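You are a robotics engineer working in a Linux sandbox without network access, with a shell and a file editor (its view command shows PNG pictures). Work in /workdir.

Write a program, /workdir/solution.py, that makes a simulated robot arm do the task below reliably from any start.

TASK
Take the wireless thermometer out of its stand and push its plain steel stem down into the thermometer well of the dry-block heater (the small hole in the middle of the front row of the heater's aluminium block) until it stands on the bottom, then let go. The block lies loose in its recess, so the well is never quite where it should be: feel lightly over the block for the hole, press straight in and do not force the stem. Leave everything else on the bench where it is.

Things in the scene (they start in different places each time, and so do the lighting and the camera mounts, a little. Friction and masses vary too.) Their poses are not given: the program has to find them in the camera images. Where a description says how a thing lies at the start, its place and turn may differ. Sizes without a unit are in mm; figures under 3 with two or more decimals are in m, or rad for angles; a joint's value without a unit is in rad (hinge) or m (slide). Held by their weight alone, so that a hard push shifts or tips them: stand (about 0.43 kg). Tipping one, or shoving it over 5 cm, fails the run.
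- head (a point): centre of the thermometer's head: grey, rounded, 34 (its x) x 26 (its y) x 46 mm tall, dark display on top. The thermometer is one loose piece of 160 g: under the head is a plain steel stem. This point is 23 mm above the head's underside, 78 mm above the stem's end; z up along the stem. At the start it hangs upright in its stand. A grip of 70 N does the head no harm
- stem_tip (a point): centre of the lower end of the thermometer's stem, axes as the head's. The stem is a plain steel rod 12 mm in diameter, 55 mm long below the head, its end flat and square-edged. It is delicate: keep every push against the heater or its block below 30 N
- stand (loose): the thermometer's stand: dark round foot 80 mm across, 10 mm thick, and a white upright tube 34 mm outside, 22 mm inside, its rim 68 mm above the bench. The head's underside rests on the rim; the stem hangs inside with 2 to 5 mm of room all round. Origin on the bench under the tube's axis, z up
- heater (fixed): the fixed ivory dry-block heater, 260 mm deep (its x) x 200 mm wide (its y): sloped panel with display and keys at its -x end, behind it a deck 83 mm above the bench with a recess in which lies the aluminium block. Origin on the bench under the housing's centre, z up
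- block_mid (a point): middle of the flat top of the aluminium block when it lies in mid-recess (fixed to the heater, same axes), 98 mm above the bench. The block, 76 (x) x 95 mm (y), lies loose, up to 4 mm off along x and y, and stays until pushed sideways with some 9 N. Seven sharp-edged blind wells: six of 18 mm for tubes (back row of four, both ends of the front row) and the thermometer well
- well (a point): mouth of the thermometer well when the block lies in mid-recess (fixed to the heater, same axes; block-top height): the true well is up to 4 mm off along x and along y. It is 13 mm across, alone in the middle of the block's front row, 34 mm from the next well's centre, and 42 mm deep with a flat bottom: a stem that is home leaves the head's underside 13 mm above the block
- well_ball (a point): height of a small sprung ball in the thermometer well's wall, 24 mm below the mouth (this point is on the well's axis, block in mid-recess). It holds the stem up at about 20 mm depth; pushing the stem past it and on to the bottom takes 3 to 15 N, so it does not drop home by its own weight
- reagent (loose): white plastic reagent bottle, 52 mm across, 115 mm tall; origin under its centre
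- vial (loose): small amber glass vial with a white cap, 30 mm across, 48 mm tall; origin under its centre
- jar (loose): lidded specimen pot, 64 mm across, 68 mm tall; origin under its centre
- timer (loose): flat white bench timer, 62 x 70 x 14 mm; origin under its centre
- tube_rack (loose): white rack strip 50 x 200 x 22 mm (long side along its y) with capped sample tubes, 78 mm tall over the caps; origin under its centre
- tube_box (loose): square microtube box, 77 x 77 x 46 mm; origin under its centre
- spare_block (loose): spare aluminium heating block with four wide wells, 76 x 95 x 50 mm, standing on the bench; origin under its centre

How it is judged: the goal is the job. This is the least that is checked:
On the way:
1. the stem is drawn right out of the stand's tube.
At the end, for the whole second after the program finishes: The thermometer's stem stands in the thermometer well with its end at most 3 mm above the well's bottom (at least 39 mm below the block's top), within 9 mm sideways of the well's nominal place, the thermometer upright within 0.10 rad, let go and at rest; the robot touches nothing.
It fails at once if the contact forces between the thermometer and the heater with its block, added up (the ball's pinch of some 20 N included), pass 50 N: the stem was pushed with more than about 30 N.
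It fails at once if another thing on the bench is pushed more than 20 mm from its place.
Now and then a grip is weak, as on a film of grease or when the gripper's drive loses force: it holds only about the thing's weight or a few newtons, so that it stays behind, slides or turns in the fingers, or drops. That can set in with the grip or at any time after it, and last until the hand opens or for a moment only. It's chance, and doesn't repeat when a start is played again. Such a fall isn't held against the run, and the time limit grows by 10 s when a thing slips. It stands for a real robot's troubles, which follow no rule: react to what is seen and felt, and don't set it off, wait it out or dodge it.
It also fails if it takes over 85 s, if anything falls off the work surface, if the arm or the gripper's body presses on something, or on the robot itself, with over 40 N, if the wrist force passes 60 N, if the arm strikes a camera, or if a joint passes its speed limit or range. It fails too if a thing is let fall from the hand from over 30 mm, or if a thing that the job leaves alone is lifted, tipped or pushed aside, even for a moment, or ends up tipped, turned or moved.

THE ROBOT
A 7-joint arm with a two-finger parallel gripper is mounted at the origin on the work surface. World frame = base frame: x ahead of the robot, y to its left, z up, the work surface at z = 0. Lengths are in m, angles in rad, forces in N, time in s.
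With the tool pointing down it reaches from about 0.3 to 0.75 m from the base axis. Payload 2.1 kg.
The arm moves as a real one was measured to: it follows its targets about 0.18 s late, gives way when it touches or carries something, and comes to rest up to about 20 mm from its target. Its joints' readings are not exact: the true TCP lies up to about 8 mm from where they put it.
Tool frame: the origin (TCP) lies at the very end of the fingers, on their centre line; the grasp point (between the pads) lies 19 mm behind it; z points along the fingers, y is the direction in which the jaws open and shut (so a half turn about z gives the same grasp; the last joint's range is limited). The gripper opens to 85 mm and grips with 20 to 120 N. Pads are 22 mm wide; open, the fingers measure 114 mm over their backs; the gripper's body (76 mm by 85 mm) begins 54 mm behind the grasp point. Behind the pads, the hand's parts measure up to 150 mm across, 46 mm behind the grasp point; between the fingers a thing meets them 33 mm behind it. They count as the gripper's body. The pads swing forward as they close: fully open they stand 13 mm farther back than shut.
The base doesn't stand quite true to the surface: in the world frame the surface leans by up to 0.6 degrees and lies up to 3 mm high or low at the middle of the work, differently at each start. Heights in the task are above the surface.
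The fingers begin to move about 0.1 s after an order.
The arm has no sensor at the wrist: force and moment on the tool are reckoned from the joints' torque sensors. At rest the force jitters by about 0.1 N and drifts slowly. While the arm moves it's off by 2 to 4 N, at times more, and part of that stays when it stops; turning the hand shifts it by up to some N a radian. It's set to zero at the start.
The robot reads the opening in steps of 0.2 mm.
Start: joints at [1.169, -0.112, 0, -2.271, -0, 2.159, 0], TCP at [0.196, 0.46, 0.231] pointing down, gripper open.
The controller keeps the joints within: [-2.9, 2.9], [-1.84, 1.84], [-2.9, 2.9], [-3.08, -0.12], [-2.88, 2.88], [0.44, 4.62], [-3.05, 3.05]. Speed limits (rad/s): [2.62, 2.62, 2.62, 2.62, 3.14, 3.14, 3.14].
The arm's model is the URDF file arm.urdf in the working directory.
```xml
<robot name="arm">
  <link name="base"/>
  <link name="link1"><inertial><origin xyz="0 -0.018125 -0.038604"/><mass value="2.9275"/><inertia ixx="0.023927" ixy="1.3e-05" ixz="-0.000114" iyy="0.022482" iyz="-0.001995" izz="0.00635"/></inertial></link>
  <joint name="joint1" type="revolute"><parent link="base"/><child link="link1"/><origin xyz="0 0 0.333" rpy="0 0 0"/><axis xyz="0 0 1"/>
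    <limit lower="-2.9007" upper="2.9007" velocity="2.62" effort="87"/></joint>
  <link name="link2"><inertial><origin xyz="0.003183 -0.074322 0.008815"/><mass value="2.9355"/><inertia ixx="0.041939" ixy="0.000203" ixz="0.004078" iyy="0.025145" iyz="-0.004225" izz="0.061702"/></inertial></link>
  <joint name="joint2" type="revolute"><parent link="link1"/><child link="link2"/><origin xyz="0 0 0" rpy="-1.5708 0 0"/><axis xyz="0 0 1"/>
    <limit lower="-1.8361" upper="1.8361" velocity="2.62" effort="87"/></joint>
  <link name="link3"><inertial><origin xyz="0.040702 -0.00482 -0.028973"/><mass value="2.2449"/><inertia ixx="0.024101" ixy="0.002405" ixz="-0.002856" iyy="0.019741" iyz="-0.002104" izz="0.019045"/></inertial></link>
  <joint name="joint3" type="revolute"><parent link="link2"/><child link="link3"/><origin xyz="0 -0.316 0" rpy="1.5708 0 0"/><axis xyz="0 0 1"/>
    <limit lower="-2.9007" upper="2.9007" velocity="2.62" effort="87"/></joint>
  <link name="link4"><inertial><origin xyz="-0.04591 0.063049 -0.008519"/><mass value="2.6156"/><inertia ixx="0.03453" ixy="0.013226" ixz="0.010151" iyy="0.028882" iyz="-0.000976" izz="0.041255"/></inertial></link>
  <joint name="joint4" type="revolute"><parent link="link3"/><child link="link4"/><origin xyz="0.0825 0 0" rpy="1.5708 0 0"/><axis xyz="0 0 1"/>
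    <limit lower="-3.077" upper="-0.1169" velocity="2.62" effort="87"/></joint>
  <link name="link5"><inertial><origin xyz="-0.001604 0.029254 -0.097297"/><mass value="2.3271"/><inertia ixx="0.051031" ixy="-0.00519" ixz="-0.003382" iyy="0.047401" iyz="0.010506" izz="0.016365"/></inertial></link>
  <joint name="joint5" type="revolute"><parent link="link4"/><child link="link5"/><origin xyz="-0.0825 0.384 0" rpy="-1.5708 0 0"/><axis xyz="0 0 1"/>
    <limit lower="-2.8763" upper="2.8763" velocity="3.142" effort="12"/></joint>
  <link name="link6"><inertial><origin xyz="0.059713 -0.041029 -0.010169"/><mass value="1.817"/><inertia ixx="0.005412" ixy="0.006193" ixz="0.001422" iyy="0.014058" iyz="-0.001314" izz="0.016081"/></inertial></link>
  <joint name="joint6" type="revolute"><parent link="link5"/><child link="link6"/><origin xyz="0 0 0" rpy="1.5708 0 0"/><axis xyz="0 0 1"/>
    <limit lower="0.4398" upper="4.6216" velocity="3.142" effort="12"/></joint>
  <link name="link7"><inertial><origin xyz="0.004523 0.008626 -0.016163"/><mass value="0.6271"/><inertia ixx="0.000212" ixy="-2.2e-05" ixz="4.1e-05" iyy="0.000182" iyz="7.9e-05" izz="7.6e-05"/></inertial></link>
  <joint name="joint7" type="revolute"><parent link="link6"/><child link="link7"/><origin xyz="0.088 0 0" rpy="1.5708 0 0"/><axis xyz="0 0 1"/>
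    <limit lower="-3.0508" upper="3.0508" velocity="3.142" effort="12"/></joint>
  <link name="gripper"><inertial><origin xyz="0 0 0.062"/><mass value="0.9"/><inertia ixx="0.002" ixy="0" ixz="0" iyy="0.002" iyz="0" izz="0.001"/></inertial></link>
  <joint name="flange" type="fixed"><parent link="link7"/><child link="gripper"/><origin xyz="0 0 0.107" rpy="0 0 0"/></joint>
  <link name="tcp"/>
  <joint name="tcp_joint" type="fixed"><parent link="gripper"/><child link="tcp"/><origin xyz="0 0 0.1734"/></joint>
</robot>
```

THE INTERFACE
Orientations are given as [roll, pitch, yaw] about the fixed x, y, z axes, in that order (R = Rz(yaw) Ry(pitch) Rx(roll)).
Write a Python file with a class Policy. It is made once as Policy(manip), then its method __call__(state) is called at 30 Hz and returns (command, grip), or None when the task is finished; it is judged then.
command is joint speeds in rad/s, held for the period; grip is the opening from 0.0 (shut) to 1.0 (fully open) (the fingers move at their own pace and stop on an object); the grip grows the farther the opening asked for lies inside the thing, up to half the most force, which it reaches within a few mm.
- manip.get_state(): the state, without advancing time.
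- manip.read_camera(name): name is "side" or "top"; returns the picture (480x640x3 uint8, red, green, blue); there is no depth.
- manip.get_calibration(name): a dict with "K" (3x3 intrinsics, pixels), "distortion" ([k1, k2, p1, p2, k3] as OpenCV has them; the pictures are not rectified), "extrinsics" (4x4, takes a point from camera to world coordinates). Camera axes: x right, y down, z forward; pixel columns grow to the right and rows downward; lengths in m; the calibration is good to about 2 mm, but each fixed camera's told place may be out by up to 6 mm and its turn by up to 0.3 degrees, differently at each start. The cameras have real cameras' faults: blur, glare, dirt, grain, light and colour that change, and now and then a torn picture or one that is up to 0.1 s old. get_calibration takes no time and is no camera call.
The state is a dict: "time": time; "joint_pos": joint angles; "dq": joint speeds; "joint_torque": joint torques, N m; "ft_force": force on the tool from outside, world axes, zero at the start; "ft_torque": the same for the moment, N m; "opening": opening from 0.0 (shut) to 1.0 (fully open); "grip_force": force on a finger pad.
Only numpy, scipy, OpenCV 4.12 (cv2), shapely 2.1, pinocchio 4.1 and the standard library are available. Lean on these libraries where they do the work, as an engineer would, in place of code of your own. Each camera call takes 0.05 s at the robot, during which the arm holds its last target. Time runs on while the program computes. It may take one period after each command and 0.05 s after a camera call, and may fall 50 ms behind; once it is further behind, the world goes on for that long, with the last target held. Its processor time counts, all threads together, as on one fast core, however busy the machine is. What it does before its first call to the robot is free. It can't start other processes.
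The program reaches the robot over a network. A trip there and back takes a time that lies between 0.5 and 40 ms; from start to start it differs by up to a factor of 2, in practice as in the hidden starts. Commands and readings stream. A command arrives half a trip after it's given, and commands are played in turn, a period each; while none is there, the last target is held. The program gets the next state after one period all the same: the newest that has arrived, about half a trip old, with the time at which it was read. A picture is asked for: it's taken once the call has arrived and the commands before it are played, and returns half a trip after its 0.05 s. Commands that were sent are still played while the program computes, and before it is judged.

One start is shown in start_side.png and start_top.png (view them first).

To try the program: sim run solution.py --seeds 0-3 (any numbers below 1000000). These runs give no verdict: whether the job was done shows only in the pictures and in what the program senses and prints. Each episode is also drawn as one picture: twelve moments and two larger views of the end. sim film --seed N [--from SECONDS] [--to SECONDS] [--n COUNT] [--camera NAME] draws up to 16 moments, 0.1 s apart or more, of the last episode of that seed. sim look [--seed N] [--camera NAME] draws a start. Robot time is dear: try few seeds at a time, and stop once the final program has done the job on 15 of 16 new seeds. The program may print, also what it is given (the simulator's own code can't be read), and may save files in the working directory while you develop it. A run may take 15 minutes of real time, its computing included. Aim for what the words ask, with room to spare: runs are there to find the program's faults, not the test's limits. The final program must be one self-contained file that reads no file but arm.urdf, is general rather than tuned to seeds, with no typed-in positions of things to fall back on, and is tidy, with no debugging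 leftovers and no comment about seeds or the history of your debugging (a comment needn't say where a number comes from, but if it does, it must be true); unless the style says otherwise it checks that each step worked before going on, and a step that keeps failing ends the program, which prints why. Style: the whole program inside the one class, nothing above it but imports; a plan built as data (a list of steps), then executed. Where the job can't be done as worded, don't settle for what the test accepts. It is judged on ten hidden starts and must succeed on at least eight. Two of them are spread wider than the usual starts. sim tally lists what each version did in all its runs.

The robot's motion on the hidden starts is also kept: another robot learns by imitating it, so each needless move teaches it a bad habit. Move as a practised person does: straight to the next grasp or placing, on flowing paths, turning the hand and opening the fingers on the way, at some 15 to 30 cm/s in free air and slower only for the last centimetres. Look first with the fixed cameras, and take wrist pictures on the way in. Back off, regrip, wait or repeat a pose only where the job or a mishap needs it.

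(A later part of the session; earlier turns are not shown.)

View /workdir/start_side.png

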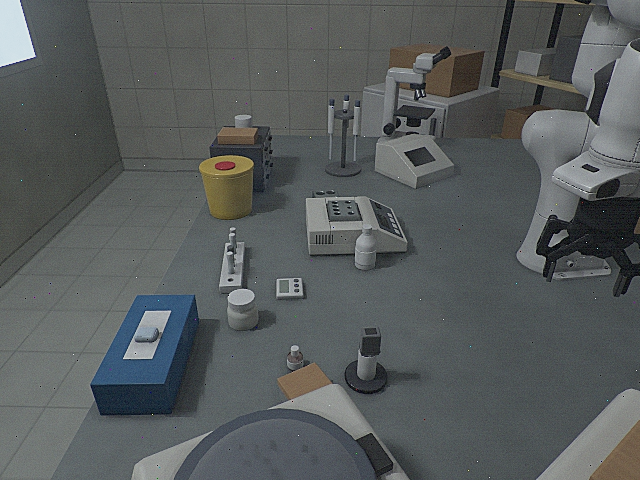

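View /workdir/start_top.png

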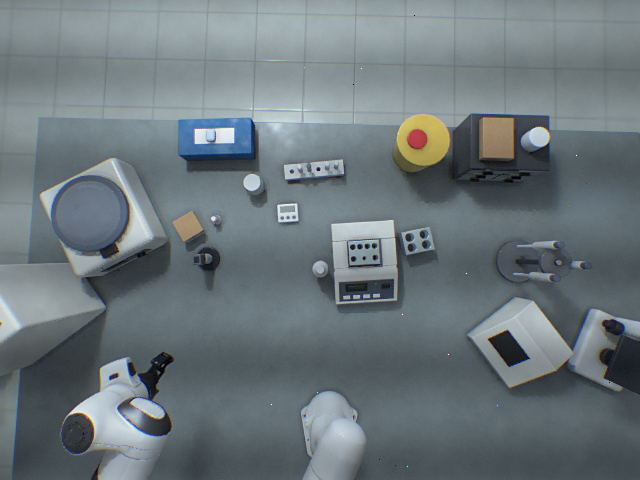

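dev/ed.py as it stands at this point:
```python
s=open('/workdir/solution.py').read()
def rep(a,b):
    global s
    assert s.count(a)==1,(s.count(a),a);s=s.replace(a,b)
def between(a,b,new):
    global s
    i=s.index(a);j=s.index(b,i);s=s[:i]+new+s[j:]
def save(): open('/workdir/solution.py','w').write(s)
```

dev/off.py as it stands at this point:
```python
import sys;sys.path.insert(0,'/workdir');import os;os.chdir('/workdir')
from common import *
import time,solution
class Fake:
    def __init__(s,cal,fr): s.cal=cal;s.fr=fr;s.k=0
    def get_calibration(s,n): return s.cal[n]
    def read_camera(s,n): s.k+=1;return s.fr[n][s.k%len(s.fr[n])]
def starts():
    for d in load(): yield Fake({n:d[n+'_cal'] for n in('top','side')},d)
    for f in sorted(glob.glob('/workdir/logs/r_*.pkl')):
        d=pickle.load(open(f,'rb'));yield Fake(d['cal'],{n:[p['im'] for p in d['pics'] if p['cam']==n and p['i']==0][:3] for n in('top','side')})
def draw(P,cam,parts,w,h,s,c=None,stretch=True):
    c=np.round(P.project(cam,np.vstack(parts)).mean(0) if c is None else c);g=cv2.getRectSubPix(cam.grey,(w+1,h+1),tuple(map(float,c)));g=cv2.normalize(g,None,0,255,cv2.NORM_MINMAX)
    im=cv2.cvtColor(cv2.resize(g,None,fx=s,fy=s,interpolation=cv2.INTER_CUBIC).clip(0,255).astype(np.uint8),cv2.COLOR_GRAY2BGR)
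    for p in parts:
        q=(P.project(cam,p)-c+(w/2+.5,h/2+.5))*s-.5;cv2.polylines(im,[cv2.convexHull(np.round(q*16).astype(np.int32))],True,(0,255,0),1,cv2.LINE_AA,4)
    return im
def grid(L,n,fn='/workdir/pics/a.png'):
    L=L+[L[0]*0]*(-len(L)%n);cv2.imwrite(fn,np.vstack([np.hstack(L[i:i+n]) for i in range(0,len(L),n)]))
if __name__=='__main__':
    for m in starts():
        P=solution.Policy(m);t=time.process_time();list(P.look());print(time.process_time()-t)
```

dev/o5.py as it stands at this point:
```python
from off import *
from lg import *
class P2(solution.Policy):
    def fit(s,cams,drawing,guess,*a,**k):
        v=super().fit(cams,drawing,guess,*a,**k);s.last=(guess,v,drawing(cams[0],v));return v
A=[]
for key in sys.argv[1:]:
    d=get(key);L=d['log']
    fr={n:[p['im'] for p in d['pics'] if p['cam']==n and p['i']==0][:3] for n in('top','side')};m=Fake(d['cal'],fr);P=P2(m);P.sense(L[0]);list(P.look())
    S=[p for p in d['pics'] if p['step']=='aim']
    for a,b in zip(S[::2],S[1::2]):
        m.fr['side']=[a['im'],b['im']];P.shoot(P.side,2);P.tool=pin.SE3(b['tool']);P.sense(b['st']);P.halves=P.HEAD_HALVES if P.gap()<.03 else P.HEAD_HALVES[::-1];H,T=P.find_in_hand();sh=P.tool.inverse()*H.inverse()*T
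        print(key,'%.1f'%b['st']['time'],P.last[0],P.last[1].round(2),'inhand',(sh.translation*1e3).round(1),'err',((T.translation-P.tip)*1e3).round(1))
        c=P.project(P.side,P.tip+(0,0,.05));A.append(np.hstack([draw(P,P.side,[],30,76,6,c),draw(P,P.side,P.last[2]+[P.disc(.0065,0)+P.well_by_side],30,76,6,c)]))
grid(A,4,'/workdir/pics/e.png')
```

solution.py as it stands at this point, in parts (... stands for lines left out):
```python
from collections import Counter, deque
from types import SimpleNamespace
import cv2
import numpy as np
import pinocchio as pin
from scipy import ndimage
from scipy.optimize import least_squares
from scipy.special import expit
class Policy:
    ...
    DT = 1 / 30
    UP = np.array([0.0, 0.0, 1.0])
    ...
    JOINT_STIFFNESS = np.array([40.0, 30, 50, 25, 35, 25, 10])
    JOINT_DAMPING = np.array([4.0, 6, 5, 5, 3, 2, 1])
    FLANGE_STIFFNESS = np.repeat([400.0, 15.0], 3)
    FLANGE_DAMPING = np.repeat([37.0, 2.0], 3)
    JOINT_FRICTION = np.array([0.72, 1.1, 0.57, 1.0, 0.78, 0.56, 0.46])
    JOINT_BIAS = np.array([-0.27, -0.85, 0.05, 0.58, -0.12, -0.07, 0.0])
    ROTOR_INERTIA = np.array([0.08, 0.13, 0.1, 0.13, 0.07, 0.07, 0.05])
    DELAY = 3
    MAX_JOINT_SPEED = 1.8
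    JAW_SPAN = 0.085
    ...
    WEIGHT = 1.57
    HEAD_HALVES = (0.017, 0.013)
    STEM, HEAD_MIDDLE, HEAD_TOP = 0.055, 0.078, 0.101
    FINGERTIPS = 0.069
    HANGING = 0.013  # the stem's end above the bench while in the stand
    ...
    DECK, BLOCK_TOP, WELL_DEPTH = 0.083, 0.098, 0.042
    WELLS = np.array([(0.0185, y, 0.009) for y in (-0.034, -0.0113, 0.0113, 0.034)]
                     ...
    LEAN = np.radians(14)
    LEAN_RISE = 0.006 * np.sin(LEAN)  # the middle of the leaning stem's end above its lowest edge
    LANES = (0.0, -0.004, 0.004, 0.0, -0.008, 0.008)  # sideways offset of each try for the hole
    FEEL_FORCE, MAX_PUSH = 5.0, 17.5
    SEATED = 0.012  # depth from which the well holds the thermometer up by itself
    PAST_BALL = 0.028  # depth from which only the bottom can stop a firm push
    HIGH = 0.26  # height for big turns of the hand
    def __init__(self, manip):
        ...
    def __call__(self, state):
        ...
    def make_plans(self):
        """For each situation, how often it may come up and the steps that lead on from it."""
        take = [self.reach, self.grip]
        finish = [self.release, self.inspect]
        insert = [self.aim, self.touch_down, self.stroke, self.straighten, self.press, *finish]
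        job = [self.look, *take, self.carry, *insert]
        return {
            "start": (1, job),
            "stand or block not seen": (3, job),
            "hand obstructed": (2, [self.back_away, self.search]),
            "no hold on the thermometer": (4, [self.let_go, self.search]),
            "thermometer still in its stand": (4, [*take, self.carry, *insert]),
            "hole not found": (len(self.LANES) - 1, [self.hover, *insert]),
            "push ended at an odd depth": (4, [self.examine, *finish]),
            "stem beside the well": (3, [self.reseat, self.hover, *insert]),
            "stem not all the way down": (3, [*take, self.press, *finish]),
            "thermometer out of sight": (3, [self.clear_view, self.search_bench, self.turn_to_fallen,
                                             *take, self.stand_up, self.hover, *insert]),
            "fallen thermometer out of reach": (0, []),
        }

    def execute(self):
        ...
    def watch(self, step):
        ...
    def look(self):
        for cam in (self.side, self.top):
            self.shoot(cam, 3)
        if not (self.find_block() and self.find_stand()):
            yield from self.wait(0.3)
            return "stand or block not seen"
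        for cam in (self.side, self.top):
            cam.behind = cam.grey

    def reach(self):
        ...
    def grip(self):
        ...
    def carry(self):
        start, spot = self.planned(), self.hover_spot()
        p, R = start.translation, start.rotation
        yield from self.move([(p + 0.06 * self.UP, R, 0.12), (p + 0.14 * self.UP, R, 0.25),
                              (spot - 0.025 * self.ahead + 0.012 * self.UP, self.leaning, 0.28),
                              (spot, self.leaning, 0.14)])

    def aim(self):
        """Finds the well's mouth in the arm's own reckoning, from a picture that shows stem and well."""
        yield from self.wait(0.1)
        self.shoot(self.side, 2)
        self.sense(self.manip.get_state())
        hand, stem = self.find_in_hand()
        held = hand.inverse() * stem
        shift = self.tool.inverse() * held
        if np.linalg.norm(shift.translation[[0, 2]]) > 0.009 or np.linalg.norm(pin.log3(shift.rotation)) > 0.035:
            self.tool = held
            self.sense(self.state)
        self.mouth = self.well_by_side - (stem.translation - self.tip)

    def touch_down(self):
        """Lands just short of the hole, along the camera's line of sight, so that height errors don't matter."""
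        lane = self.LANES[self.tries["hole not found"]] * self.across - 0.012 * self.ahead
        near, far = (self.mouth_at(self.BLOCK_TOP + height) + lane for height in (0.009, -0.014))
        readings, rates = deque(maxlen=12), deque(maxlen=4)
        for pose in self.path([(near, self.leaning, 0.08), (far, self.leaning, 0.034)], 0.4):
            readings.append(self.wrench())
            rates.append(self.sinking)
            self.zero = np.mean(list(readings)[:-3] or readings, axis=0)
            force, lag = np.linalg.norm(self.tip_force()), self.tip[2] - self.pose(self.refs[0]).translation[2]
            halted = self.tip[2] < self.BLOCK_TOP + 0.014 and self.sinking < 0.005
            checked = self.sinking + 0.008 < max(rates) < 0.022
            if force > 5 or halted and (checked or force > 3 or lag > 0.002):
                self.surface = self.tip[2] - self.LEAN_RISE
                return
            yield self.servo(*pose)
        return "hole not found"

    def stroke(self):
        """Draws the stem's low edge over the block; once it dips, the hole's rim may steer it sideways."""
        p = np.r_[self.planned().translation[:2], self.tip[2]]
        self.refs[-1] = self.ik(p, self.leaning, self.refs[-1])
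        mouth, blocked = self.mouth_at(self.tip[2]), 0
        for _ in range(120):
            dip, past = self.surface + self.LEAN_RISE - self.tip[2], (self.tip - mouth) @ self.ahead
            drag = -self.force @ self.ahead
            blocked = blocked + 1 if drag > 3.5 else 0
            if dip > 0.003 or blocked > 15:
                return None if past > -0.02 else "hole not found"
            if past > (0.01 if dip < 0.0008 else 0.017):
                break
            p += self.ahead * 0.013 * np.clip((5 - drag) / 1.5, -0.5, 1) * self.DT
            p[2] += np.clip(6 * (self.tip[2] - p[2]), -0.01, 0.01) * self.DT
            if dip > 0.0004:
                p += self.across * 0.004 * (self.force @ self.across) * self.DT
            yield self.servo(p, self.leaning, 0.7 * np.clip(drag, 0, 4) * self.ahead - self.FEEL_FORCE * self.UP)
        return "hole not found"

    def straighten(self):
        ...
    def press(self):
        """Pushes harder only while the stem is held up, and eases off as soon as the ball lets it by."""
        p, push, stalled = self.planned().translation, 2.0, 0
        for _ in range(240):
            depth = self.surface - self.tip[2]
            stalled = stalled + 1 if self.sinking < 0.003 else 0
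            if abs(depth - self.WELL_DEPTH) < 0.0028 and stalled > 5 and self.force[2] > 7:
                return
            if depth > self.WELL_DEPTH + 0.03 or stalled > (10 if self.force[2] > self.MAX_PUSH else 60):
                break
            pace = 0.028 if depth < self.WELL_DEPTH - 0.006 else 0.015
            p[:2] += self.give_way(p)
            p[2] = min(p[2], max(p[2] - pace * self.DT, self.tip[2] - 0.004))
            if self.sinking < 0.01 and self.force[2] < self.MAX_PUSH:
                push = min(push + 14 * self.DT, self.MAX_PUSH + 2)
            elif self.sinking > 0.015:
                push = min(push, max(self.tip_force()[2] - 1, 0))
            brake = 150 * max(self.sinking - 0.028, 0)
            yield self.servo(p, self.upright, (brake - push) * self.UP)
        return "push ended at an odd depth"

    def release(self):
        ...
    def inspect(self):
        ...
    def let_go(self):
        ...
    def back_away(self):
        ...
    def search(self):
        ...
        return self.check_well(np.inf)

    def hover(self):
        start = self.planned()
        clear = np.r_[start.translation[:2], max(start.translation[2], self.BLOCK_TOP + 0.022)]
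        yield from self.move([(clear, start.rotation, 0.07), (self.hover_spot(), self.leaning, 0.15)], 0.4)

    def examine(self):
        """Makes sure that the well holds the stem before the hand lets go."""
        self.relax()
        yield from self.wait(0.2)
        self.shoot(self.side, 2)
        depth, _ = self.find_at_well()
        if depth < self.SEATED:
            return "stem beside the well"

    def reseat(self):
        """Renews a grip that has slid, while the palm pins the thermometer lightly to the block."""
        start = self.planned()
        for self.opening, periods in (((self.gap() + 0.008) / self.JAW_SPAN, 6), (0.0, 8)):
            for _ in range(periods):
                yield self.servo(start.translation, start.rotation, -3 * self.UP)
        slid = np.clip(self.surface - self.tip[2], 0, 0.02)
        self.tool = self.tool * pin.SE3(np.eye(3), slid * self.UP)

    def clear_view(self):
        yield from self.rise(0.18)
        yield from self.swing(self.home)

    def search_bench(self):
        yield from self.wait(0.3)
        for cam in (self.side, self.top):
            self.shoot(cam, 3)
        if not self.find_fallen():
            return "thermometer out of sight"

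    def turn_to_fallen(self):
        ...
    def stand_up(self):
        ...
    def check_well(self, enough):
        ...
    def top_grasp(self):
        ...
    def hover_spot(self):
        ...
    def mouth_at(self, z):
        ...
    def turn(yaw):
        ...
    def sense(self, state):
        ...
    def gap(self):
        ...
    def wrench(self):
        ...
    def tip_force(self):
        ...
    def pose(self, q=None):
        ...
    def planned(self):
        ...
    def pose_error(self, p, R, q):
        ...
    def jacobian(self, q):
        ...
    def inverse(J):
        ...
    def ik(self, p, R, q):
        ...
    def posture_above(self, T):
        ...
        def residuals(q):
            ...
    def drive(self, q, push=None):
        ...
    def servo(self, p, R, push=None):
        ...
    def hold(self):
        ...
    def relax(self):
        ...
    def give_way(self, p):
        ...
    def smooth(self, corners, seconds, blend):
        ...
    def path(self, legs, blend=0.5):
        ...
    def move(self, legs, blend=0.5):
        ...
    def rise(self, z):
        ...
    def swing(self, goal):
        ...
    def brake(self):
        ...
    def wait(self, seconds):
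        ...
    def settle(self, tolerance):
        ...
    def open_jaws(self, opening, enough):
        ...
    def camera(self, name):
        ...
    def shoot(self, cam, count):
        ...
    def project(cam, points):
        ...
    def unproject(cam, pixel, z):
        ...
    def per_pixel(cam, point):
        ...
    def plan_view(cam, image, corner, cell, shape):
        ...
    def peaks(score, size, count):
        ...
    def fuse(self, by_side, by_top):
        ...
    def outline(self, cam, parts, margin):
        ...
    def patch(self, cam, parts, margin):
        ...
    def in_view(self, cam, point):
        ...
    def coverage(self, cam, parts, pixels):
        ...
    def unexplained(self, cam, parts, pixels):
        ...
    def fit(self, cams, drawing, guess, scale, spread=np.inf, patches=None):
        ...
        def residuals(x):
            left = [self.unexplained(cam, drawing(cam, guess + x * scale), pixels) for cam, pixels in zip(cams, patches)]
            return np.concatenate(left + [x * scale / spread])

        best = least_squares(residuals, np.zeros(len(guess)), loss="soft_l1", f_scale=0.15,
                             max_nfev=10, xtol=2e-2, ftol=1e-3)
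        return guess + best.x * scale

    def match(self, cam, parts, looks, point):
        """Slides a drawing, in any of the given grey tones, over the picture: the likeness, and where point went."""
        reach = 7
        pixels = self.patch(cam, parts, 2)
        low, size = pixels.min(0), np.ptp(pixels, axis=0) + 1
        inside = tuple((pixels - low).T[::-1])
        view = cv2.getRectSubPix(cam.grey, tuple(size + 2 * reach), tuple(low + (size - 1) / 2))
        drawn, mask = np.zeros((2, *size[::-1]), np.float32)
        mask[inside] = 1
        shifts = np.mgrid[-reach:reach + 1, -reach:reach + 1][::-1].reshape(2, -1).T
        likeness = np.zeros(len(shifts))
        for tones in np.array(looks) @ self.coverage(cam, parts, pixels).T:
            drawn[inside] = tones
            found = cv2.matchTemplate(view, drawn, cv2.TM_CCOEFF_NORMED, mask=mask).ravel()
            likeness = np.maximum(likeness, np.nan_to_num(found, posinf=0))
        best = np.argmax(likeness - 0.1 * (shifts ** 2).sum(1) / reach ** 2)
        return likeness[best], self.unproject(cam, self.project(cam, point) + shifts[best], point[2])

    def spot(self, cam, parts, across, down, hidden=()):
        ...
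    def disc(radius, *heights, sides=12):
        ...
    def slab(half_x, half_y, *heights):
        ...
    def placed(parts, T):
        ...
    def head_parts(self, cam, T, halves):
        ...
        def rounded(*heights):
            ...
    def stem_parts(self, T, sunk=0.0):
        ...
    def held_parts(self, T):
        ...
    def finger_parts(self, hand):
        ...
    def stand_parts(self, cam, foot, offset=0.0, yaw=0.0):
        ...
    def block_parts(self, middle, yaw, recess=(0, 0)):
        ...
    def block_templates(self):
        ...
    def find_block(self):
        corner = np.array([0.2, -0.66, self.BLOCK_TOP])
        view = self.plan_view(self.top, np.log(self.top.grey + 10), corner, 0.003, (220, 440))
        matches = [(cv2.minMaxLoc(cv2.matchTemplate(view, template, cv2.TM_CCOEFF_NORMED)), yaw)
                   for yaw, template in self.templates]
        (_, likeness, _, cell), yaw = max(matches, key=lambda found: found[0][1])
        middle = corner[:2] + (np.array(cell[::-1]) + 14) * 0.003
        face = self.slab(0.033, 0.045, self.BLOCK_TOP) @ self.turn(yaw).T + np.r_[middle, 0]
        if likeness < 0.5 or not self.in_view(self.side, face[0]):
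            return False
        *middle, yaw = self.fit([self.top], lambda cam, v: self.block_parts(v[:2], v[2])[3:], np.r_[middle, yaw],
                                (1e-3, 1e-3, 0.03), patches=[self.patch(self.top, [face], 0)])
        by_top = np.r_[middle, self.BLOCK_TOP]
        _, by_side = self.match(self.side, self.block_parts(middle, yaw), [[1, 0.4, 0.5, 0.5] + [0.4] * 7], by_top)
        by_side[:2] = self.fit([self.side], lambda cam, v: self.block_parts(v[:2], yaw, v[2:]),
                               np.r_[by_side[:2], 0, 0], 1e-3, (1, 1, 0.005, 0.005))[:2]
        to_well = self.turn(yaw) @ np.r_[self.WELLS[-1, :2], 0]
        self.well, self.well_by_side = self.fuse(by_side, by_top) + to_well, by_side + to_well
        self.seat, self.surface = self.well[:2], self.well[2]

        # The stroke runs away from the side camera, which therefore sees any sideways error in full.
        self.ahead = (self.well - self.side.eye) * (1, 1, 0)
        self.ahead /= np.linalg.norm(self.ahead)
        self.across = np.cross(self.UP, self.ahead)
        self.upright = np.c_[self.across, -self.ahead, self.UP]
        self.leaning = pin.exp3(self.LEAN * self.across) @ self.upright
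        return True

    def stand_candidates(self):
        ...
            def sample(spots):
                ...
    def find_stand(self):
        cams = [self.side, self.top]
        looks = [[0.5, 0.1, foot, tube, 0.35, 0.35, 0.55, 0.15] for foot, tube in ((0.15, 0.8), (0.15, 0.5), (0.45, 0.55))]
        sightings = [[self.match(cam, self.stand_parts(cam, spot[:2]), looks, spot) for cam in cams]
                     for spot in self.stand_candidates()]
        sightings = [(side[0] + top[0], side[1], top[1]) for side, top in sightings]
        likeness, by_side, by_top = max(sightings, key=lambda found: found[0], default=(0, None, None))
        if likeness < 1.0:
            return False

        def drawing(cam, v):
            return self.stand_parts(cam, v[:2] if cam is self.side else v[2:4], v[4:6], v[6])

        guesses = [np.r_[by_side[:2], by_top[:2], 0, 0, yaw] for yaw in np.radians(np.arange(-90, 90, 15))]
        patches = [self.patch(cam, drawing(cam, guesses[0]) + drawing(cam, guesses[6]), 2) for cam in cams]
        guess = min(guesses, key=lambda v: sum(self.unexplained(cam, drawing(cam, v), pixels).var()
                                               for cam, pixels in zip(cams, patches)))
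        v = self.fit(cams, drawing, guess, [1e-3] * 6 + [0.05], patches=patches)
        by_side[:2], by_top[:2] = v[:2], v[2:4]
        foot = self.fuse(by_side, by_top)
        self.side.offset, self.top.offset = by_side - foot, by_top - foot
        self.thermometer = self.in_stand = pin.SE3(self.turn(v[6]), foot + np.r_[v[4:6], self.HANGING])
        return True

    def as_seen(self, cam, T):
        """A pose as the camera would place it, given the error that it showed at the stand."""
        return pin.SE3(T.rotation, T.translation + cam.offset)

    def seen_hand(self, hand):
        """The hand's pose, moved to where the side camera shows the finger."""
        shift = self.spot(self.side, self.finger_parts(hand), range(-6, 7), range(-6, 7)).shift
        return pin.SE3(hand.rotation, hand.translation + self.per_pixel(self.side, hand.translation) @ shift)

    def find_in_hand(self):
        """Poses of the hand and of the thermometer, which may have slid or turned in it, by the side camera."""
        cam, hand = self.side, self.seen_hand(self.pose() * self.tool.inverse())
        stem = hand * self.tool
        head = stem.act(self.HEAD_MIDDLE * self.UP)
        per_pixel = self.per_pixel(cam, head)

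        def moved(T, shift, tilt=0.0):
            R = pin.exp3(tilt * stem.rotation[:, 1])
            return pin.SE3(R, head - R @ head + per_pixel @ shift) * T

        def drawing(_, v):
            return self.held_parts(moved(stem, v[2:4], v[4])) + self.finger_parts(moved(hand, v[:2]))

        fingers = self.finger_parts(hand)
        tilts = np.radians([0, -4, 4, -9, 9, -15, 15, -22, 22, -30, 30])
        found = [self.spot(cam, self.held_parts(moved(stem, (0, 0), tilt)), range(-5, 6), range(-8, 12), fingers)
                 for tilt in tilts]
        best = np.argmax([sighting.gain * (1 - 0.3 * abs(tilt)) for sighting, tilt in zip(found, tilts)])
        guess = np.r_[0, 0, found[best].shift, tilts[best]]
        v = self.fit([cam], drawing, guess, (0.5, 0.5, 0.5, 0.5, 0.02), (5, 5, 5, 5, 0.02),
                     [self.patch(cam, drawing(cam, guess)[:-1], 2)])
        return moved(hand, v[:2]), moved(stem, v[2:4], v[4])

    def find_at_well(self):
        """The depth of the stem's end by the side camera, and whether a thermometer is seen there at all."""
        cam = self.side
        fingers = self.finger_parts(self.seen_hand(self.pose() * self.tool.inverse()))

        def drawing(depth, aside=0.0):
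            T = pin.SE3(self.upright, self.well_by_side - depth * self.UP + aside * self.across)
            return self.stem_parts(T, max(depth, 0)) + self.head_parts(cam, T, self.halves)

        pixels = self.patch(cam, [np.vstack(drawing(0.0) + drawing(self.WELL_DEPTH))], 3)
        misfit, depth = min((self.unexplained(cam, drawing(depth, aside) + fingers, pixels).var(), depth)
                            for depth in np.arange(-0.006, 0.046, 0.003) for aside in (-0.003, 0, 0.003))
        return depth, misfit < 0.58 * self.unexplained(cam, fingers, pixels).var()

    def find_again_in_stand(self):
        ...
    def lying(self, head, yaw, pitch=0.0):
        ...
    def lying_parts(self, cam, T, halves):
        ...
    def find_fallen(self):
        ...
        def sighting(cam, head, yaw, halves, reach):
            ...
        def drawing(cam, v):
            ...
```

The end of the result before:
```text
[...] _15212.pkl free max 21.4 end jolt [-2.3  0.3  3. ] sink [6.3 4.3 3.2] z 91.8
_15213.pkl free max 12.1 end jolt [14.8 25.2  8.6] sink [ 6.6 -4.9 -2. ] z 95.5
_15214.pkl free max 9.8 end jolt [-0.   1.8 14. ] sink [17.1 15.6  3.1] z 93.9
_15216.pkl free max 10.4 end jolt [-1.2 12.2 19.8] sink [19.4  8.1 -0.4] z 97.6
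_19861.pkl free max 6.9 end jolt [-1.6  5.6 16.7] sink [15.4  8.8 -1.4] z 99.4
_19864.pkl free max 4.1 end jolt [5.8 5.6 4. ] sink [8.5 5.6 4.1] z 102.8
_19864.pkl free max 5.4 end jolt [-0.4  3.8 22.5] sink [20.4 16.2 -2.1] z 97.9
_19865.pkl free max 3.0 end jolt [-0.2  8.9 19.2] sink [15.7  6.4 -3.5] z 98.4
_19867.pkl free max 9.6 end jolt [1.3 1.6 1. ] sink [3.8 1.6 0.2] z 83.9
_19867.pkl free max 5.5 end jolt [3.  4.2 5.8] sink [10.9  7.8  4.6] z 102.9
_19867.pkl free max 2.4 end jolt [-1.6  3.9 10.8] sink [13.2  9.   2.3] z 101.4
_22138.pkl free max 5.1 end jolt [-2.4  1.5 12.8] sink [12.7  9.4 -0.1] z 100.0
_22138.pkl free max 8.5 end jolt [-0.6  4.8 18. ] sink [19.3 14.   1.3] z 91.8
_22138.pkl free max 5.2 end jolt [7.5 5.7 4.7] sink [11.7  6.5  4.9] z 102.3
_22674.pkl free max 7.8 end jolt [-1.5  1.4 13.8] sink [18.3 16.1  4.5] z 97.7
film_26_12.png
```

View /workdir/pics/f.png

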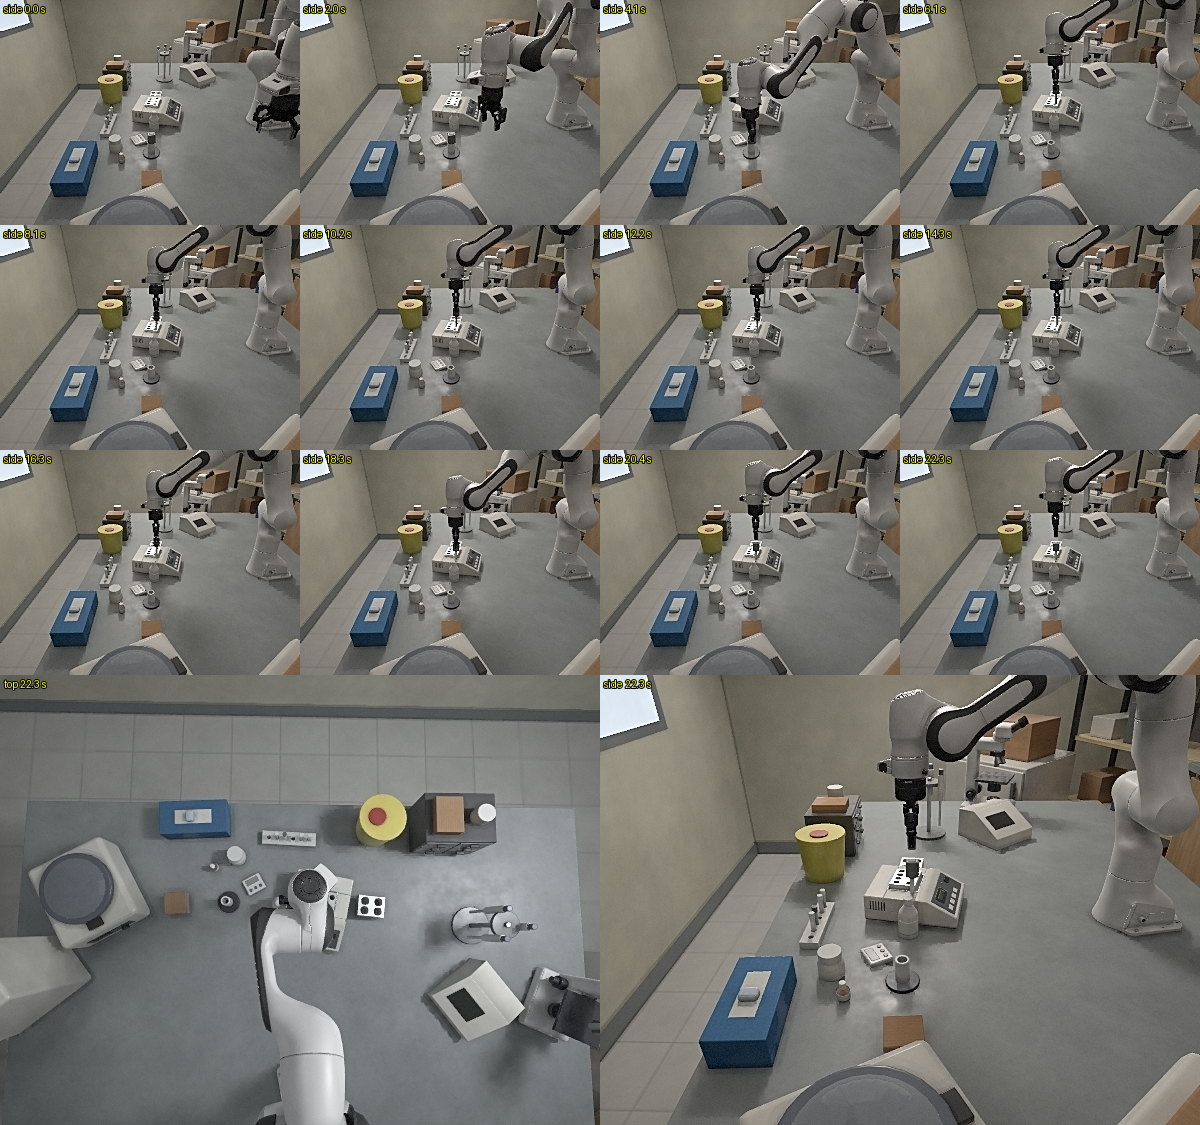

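```bash
cd /workdir/dev; python3 - <<'E'
from ed import *
rep("if not (self.find_block() and self.find_stand()):","if not (self.find_stand() and self.find_block()):")
rep('''    def match(self, cam, parts, looks, point):''','''    def match(self, cam, parts, looks, point, reach):''')
rep("        reach = 7\n","")
rep("looks, spot) for cam in cams]","looks, spot, 7) for cam in cams]")
between("        _, by_side = self.match(self.side, self.block_parts","        by_side[:2] = self.fit([self.side]",'''
        # The cameras disagree here much as they do at the stand. Glare can make the block brighter than the deck.
        expected = self.project(self.side, by_top - self.top.offset + self.side.offset)
        by_side = self.unproject(self.side, expected, self.BLOCK_TOP)
        looks = [[1, 0.3, 0.45, top] + [hole] * 7 for top, hole in ((0.45, 0.4), (0.8, 0.45), (1.2, 0.3))]
        _, by_side = self.match(self.side, self.block_parts(by_side[:2], yaw), looks, by_side, 4)
''')
between("    def aim(self)","    def stroke",'''    def aim(self):
        """Finds the well's mouth in the arm's own reckoning, from a picture that shows stem and well."""
        yield from self.wait(0.1)
        self.shoot(self.side, 2)
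        self.sense(self.manip.get_state())
        expected, stem = self.as_seen(self.side, self.pose()), self.find_in_hand()

        # More than the arm's own error means that the thermometer has turned or slid in the fingers.
        change = expected.inverse() * stem
        turned = change.rotation if np.linalg.norm(pin.log3(change.rotation)) > 0.04 else np.eye(3)
        slid = change.translation[2] - np.clip(change.translation[2], -0.008, 0.005)
        self.tool = self.tool * pin.SE3(turned, (self.HEAD_MIDDLE + slid) * self.UP - self.HEAD_MIDDLE * turned[:, 2])
        self.mouth = self.well_by_side - (stem.translation - self.pose().translation)

    def touch_down(self):
        """Lands just short of the hole, along the camera's line of sight, so that height errors don't matter."""
        lane = self.LANES[self.tries["hole not found"]] * self.across - 0.012 * self.ahead
        near, far = (self.mouth_at(self.BLOCK_TOP + height) + lane for height in (0.01, -0.02))
        readings, lags = deque(maxlen=12), deque(maxlen=4)
        self.zero = self.wrench()
        for pose in self.path([(near, self.leaning, 0.065), (far, self.leaning, 0.036)], 0.4):
            yield self.servo(*pose)
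            readings.append(self.wrench())
            self.zero = np.mean(list(readings)[:-3] or readings, axis=0)
            force = np.linalg.norm(self.tip_force())
            lags.append(self.tip[2] - self.pose(self.refs[0]).translation[2])
            rates = np.diff(lags) / self.DT
            jolt = len(rates) == 3 and rates[2] - rates[0] > 0.009
            halted = self.tip[2] < self.BLOCK_TOP + 0.011 and self.sinking < 0.005
            if force > 5 or halted and (jolt or force > 3.5 or lags[-1] > 0.002):
                self.surface = self.tip[2] - self.LEAN_RISE
                return
        return "hole not found"

''')
between("    def examine","    def clear_view",'''    def examine(self):
        """Before the hand lets go, makes sure that the well holds the stem: both as felt and as seen."""
        felt = self.surface - self.tip[2]
        self.relax()
        if felt < self.SEATED:
            return "hole not found"
        yield from self.wait(0.2)
        self.shoot(self.side, 2)
        seen, _ = self.find_at_well()
        if seen < self.SEATED:
            return "thermometer slid up in the fingers"
        if seen > felt + 0.012:
            return "hole not found"

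    def reseat(self):
        """Renews the grip while the palm pins the thermometer lightly to the block."""
        start = self.planned()
        for opening, periods in (((self.gap() + 0.006) / self.JAW_SPAN, 5), (0.0, 8)):
            self.opening = opening
            for _ in range(periods):
                yield self.servo(start.translation, start.rotation, -3 * self.UP)
        self.tool = self.tool * pin.SE3(np.eye(3), (self.surface - self.tip[2]) * self.UP)

''')
rep('"stem beside the well": (3,','"thermometer slid up in the fingers": (3,')
rep("if abs(depth - self.WELL_DEPTH) < 0.0028 and stalled","if -0.0028 < depth - self.WELL_DEPTH < 0.006 and stalled")
between("    def seen_hand","        head = stem.act",'''    def seen_hand(self):
        """The hand's pose by the side camera, which shows the finger's place well only from left to right."""
        hand = self.as_seen(self.side, self.pose() * self.tool.inverse())
        shift = self.spot(self.side, self.finger_parts(hand), range(-5, 6), [0]).shift
        return pin.SE3(hand.rotation, hand.translation + self.per_pixel(self.side, hand.translation) @ shift)

    def find_in_hand(self):
        """The pose of the thermometer, which may have slid or turned in the fingers, by the side camera."""
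        cam, hand = self.side, self.seen_hand()
        stem = hand * self.tool
''')
rep("range(-5, 6), range(-8, 12), fingers)","range(-6, 7), range(-9, 13), fingers)")
rep("        return moved(hand, v[:2]), moved(stem, v[2:4], v[4])","        return moved(stem, v[2:4], v[4])")
rep("self.seen_hand(self.pose() * self.tool.inverse())","self.seen_hand()")
save()
E
cat > o6.py <<'E'
from off import *
class P2(solution.Policy):
    def match(s,*a):
        r=super().match(*a);s.ms.append((r,a));return r
    def fit(s,cams,drawing,guess,*a,**k):
        v=super().fit(cams,drawing,guess,*a,**k);s.last=(guess,v,drawing(cams[0],v));return v
A=[];seen=set()
for m in starts():
    key=m.cal['top']['extrinsics'][0,3]
    if key in seen: continue
    seen.add(key)
    P=P2(m);P.ms=[];P.sense(dict(time=0,joint_pos=np.array([1.169,-.112,0,-2.271,0,2.159,0])));t=time.process_time();r=list(P.look());t=time.process_time()-t
    (lk,pt),a=P.ms[-1];M=P.ms[:-1]
    S=[(a[0][0]+b[0][0],np.linalg.norm(a[0][1]-P.thermometer.translation)<.035) for a,b in zip(M[::2],M[1::2])]
    print(len(A),len(r),'%.2f'%t,P.well.round(3),P.thermometer.translation[:2].round(3),'%5.2f'%np.arctan2(*P.thermometer.rotation[1::-1,0]),'blk %.2f'%lk,'px from expected',(P.project(P.side,np.r_[P.last[1][:2],.098])-P.project(P.side,a[3])).round(1),'stand %.2f / %.2f'%(max(x for x,k in S if k),max([0]+[x for x,k in S if not k])))
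    A.append(draw(P,P.side,P.last[2][2:],46,30,6))
grid(A,5)
E
OMP_NUM_THREADS=1 python3 o6.py; sed -i 's/H,T=P.find_in_hand();sh=P.tool.inverse()\*H.inverse()\*T/T=P.find_in_hand();sh=P.as_seen(P.side,P.pose()).inverse()*T/' o5.py; OMP_NUM_THREADS=1 python3 o5.py 19861 19864 19867 22138 19865 22674 15212 15213 15214 15216 10357 10362
```

View /workdir/pics/a.png

View /workdir/pics/e.png

```text
0 0 0.75 [ 0.609 -0.129  0.098] [0.6   0.268] -0.20 blk 0.87 px from expected [-0.2  0.4] stand 1.56 / 0.83
1 0 0.70 [ 0.591 -0.259  0.097] [0.47  0.392]  0.07 blk 0.79 px from expected [-0.3  2.4] stand 1.28 / 0.74
2 0 0.99 [ 0.514 -0.252  0.098] [0.46 0.29] -0.22 blk 0.82 px from expected [ 0.6 -0.4] stand 1.71 / 0.87
3 0 1.05 [ 0.472 -0.25   0.097] [0.496 0.18 ]  0.23 blk 0.82 px from expected [-0.2  1.8] stand 1.66 / 0.94
4 0 0.89 [ 0.506 -0.195  0.097] [0.542 0.216]  0.71 blk 0.80 px from expected [-0.5  1.5] stand 1.57 / 0.69
5 0 1.19 [ 0.53  -0.133  0.098] [0.51  0.146]  0.14 blk 0.81 px from expected [-1.2  1. ] stand 1.69 / 0.37
6 0 1.28 [ 0.49  -0.085  0.098] [0.578 0.345]  0.01 blk 0.68 px from expected [ 1.3 -0.1] stand 1.73 / 0.76
7 0 1.29 [ 0.569 -0.065  0.098] [0.454 0.364] -0.71 blk 0.71 px from expected [-0.5  1. ] stand 1.62 / 0.71
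8 0 0.99 [ 0.492 -0.065  0.099] [0.441 0.251] -0.18 blk 0.82 px from expected [-0.2 -0.1] stand 1.41 / 1.05
9 0 1.03 [ 0.551 -0.141  0.097] [0.494 0.298]  0.49 blk 0.84 px from expected [-1.   1.6] stand 1.59 / 0.83
10 0 1.05 [ 0.526 -0.225  0.096] [0.454 0.349]  0.11 blk 0.81 px from expected [-0.9  1.9] stand 1.37 / 0.78
11 0 1.11 [ 0.407 -0.207  0.098] [0.528 0.274]  0.92 blk 0.84 px from expected [-0.5  0.4] stand 1.57 / 0.94
12 0 1.01 [ 0.584 -0.051  0.099] [0.602 0.281]  0.19 blk 0.87 px from expected [-0.8 -0.5] stand 1.20 / 0.88
13 0 1.10 [ 0.634 -0.056  0.098] [0.403 0.237]  0.30 blk 0.81 px from expected [-0.7  1.3] stand 1.46 / 0.73
19861 7.6 [ 0.  0. -2. -1.  0.] [-0.03 -1.82 -2.12 -0.69  0.  ] inhand [ 2.8 -0.2  1.6] err [ 0.1 -6.3  0.5]
19864 7.2 [ 0.  0. -2.  1.  0.] [-0.28  1.82 -1.39  1.39 -0.02] inhand [ 5.2  1.2 -3.7] err [ 4.6  3.3 -3. ]
19864 12.8 [ 0.  0. -4.  3.  0.] [-0.    2.04 -5.    3.18  0.05] inhand [ 8.7  3.2 -8.7] err [ 8.3  6.2 -7.4]
19867 8.0 [0. 0. 0. 1. 0.] [-0.39  0.15 -0.36  1.58  0.01] inhand [-0.2  1.4 -4.2] err [ 5.6  1.6 -3.7]
19867 11.6 [ 0.  0.  2. -9.  0.] [ 0.59 -0.89  1.71 -9.79 -0.  ] inhand [ 0.2 -8.1 25.6] err [  3.6 -14.7  22.8]
19867 17.1 [ 0.  0. -3.  3.  0.] [-0.38  0.12 -2.92  2.14  0.03] inhand [ 5.5  2.8 -5.8] err [11.5  2.5 -5. ]
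22138 6.8 [0. 0. 1. 1. 0.] [ 0.85 -0.21  1.15  0.81 -0.  ] inhand [-0.1  0.6 -1.9] err [ 1.2 -1.9 -2.2]
22138 10.6 [0. 0. 1. 1. 0.] [ 0.71  0.3   0.97  1.07 -0.  ] inhand [ 0.4  0.8 -2.5] err [ 1.7 -1.6 -2.8]
22138 15.1 [ 0.  0.  0. -3.  0.] [ 0.46 -0.85  0.4  -2.72 -0.  ] inhand [ 1.7 -1.9  6.5] err [ 3.  -6.3  5.3]
19865 8.0 [0. 0. 1. 4. 0.] [ 0.53  1.23  0.92  4.07 -0.  ] inhand [  5.2   3.5 -11.2] err [ 4.6 12.3 -8.7]
22674 6.6 [ 0.  0. -1.  2.  0.] [ 0.19 -1.13 -1.05  1.59  0.  ] inhand [ 5.   1.  -3.9] err [ 0.8 -5.3 -4.8]
15212 7.8 [ 0.  0. -2.  0.  0.] [ 0.64 -2.69 -1.36 -0.29 -0.03] inhand [6.4 0.  0.8] err [6.2 3.6 1.5]
15212 11.9 [ 0.  0.  1. -2.  0.] [-0.27  1.33  0.87 -1.98 -0.02] inhand [-0.9 -1.5  5.5] err [-1.1  1.2  5.7]
15212 16.9 [ 0.  0.  0. -2.  0.] [-0.   -0.14  0.66 -1.75 -0.02] inhand [-0.5 -1.3  4.9] err [-0.7  1.6  5.1]
15213 7.7 [ 0.  0. -1.  0.  0.] [ 0.53 -0.2  -1.08 -0.29 -0.  ] inhand [ 2.8 -0.2  0.8] err [ 4.2 -1.8  0.4]
15214 7.5 [ 0.  0. -4.  2.  0.] [ 0.08  0.07 -4.33  2.45  0.01] inhand [ 8.4  1.6 -6. ] err [10.2 -1.5 -6.3]
15216 7.4 [ 0.  0. -3. -1.  0.] [-0.77  0.47 -3.28 -0.75 -0.  ] inhand [ 0.8 -0.4  1.8] err [ 2.1 -1.9  1.4]
10357 6.8 [ 0.  0. -1.  1.  0.] [ 0.38  1.7  -1.3   0.85  0.  ] inhand [ 3.2  0.8 -2.2] err [ 5.5  0.2 -2. ]
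10362 7.2 [ 0.  0. -1.  2.  0.] [-0.04 -1.78 -0.39  1.46  0.  ] inhand [ 1.   1.1 -3.8] err [ 1.5  0.9 -3.6]
```

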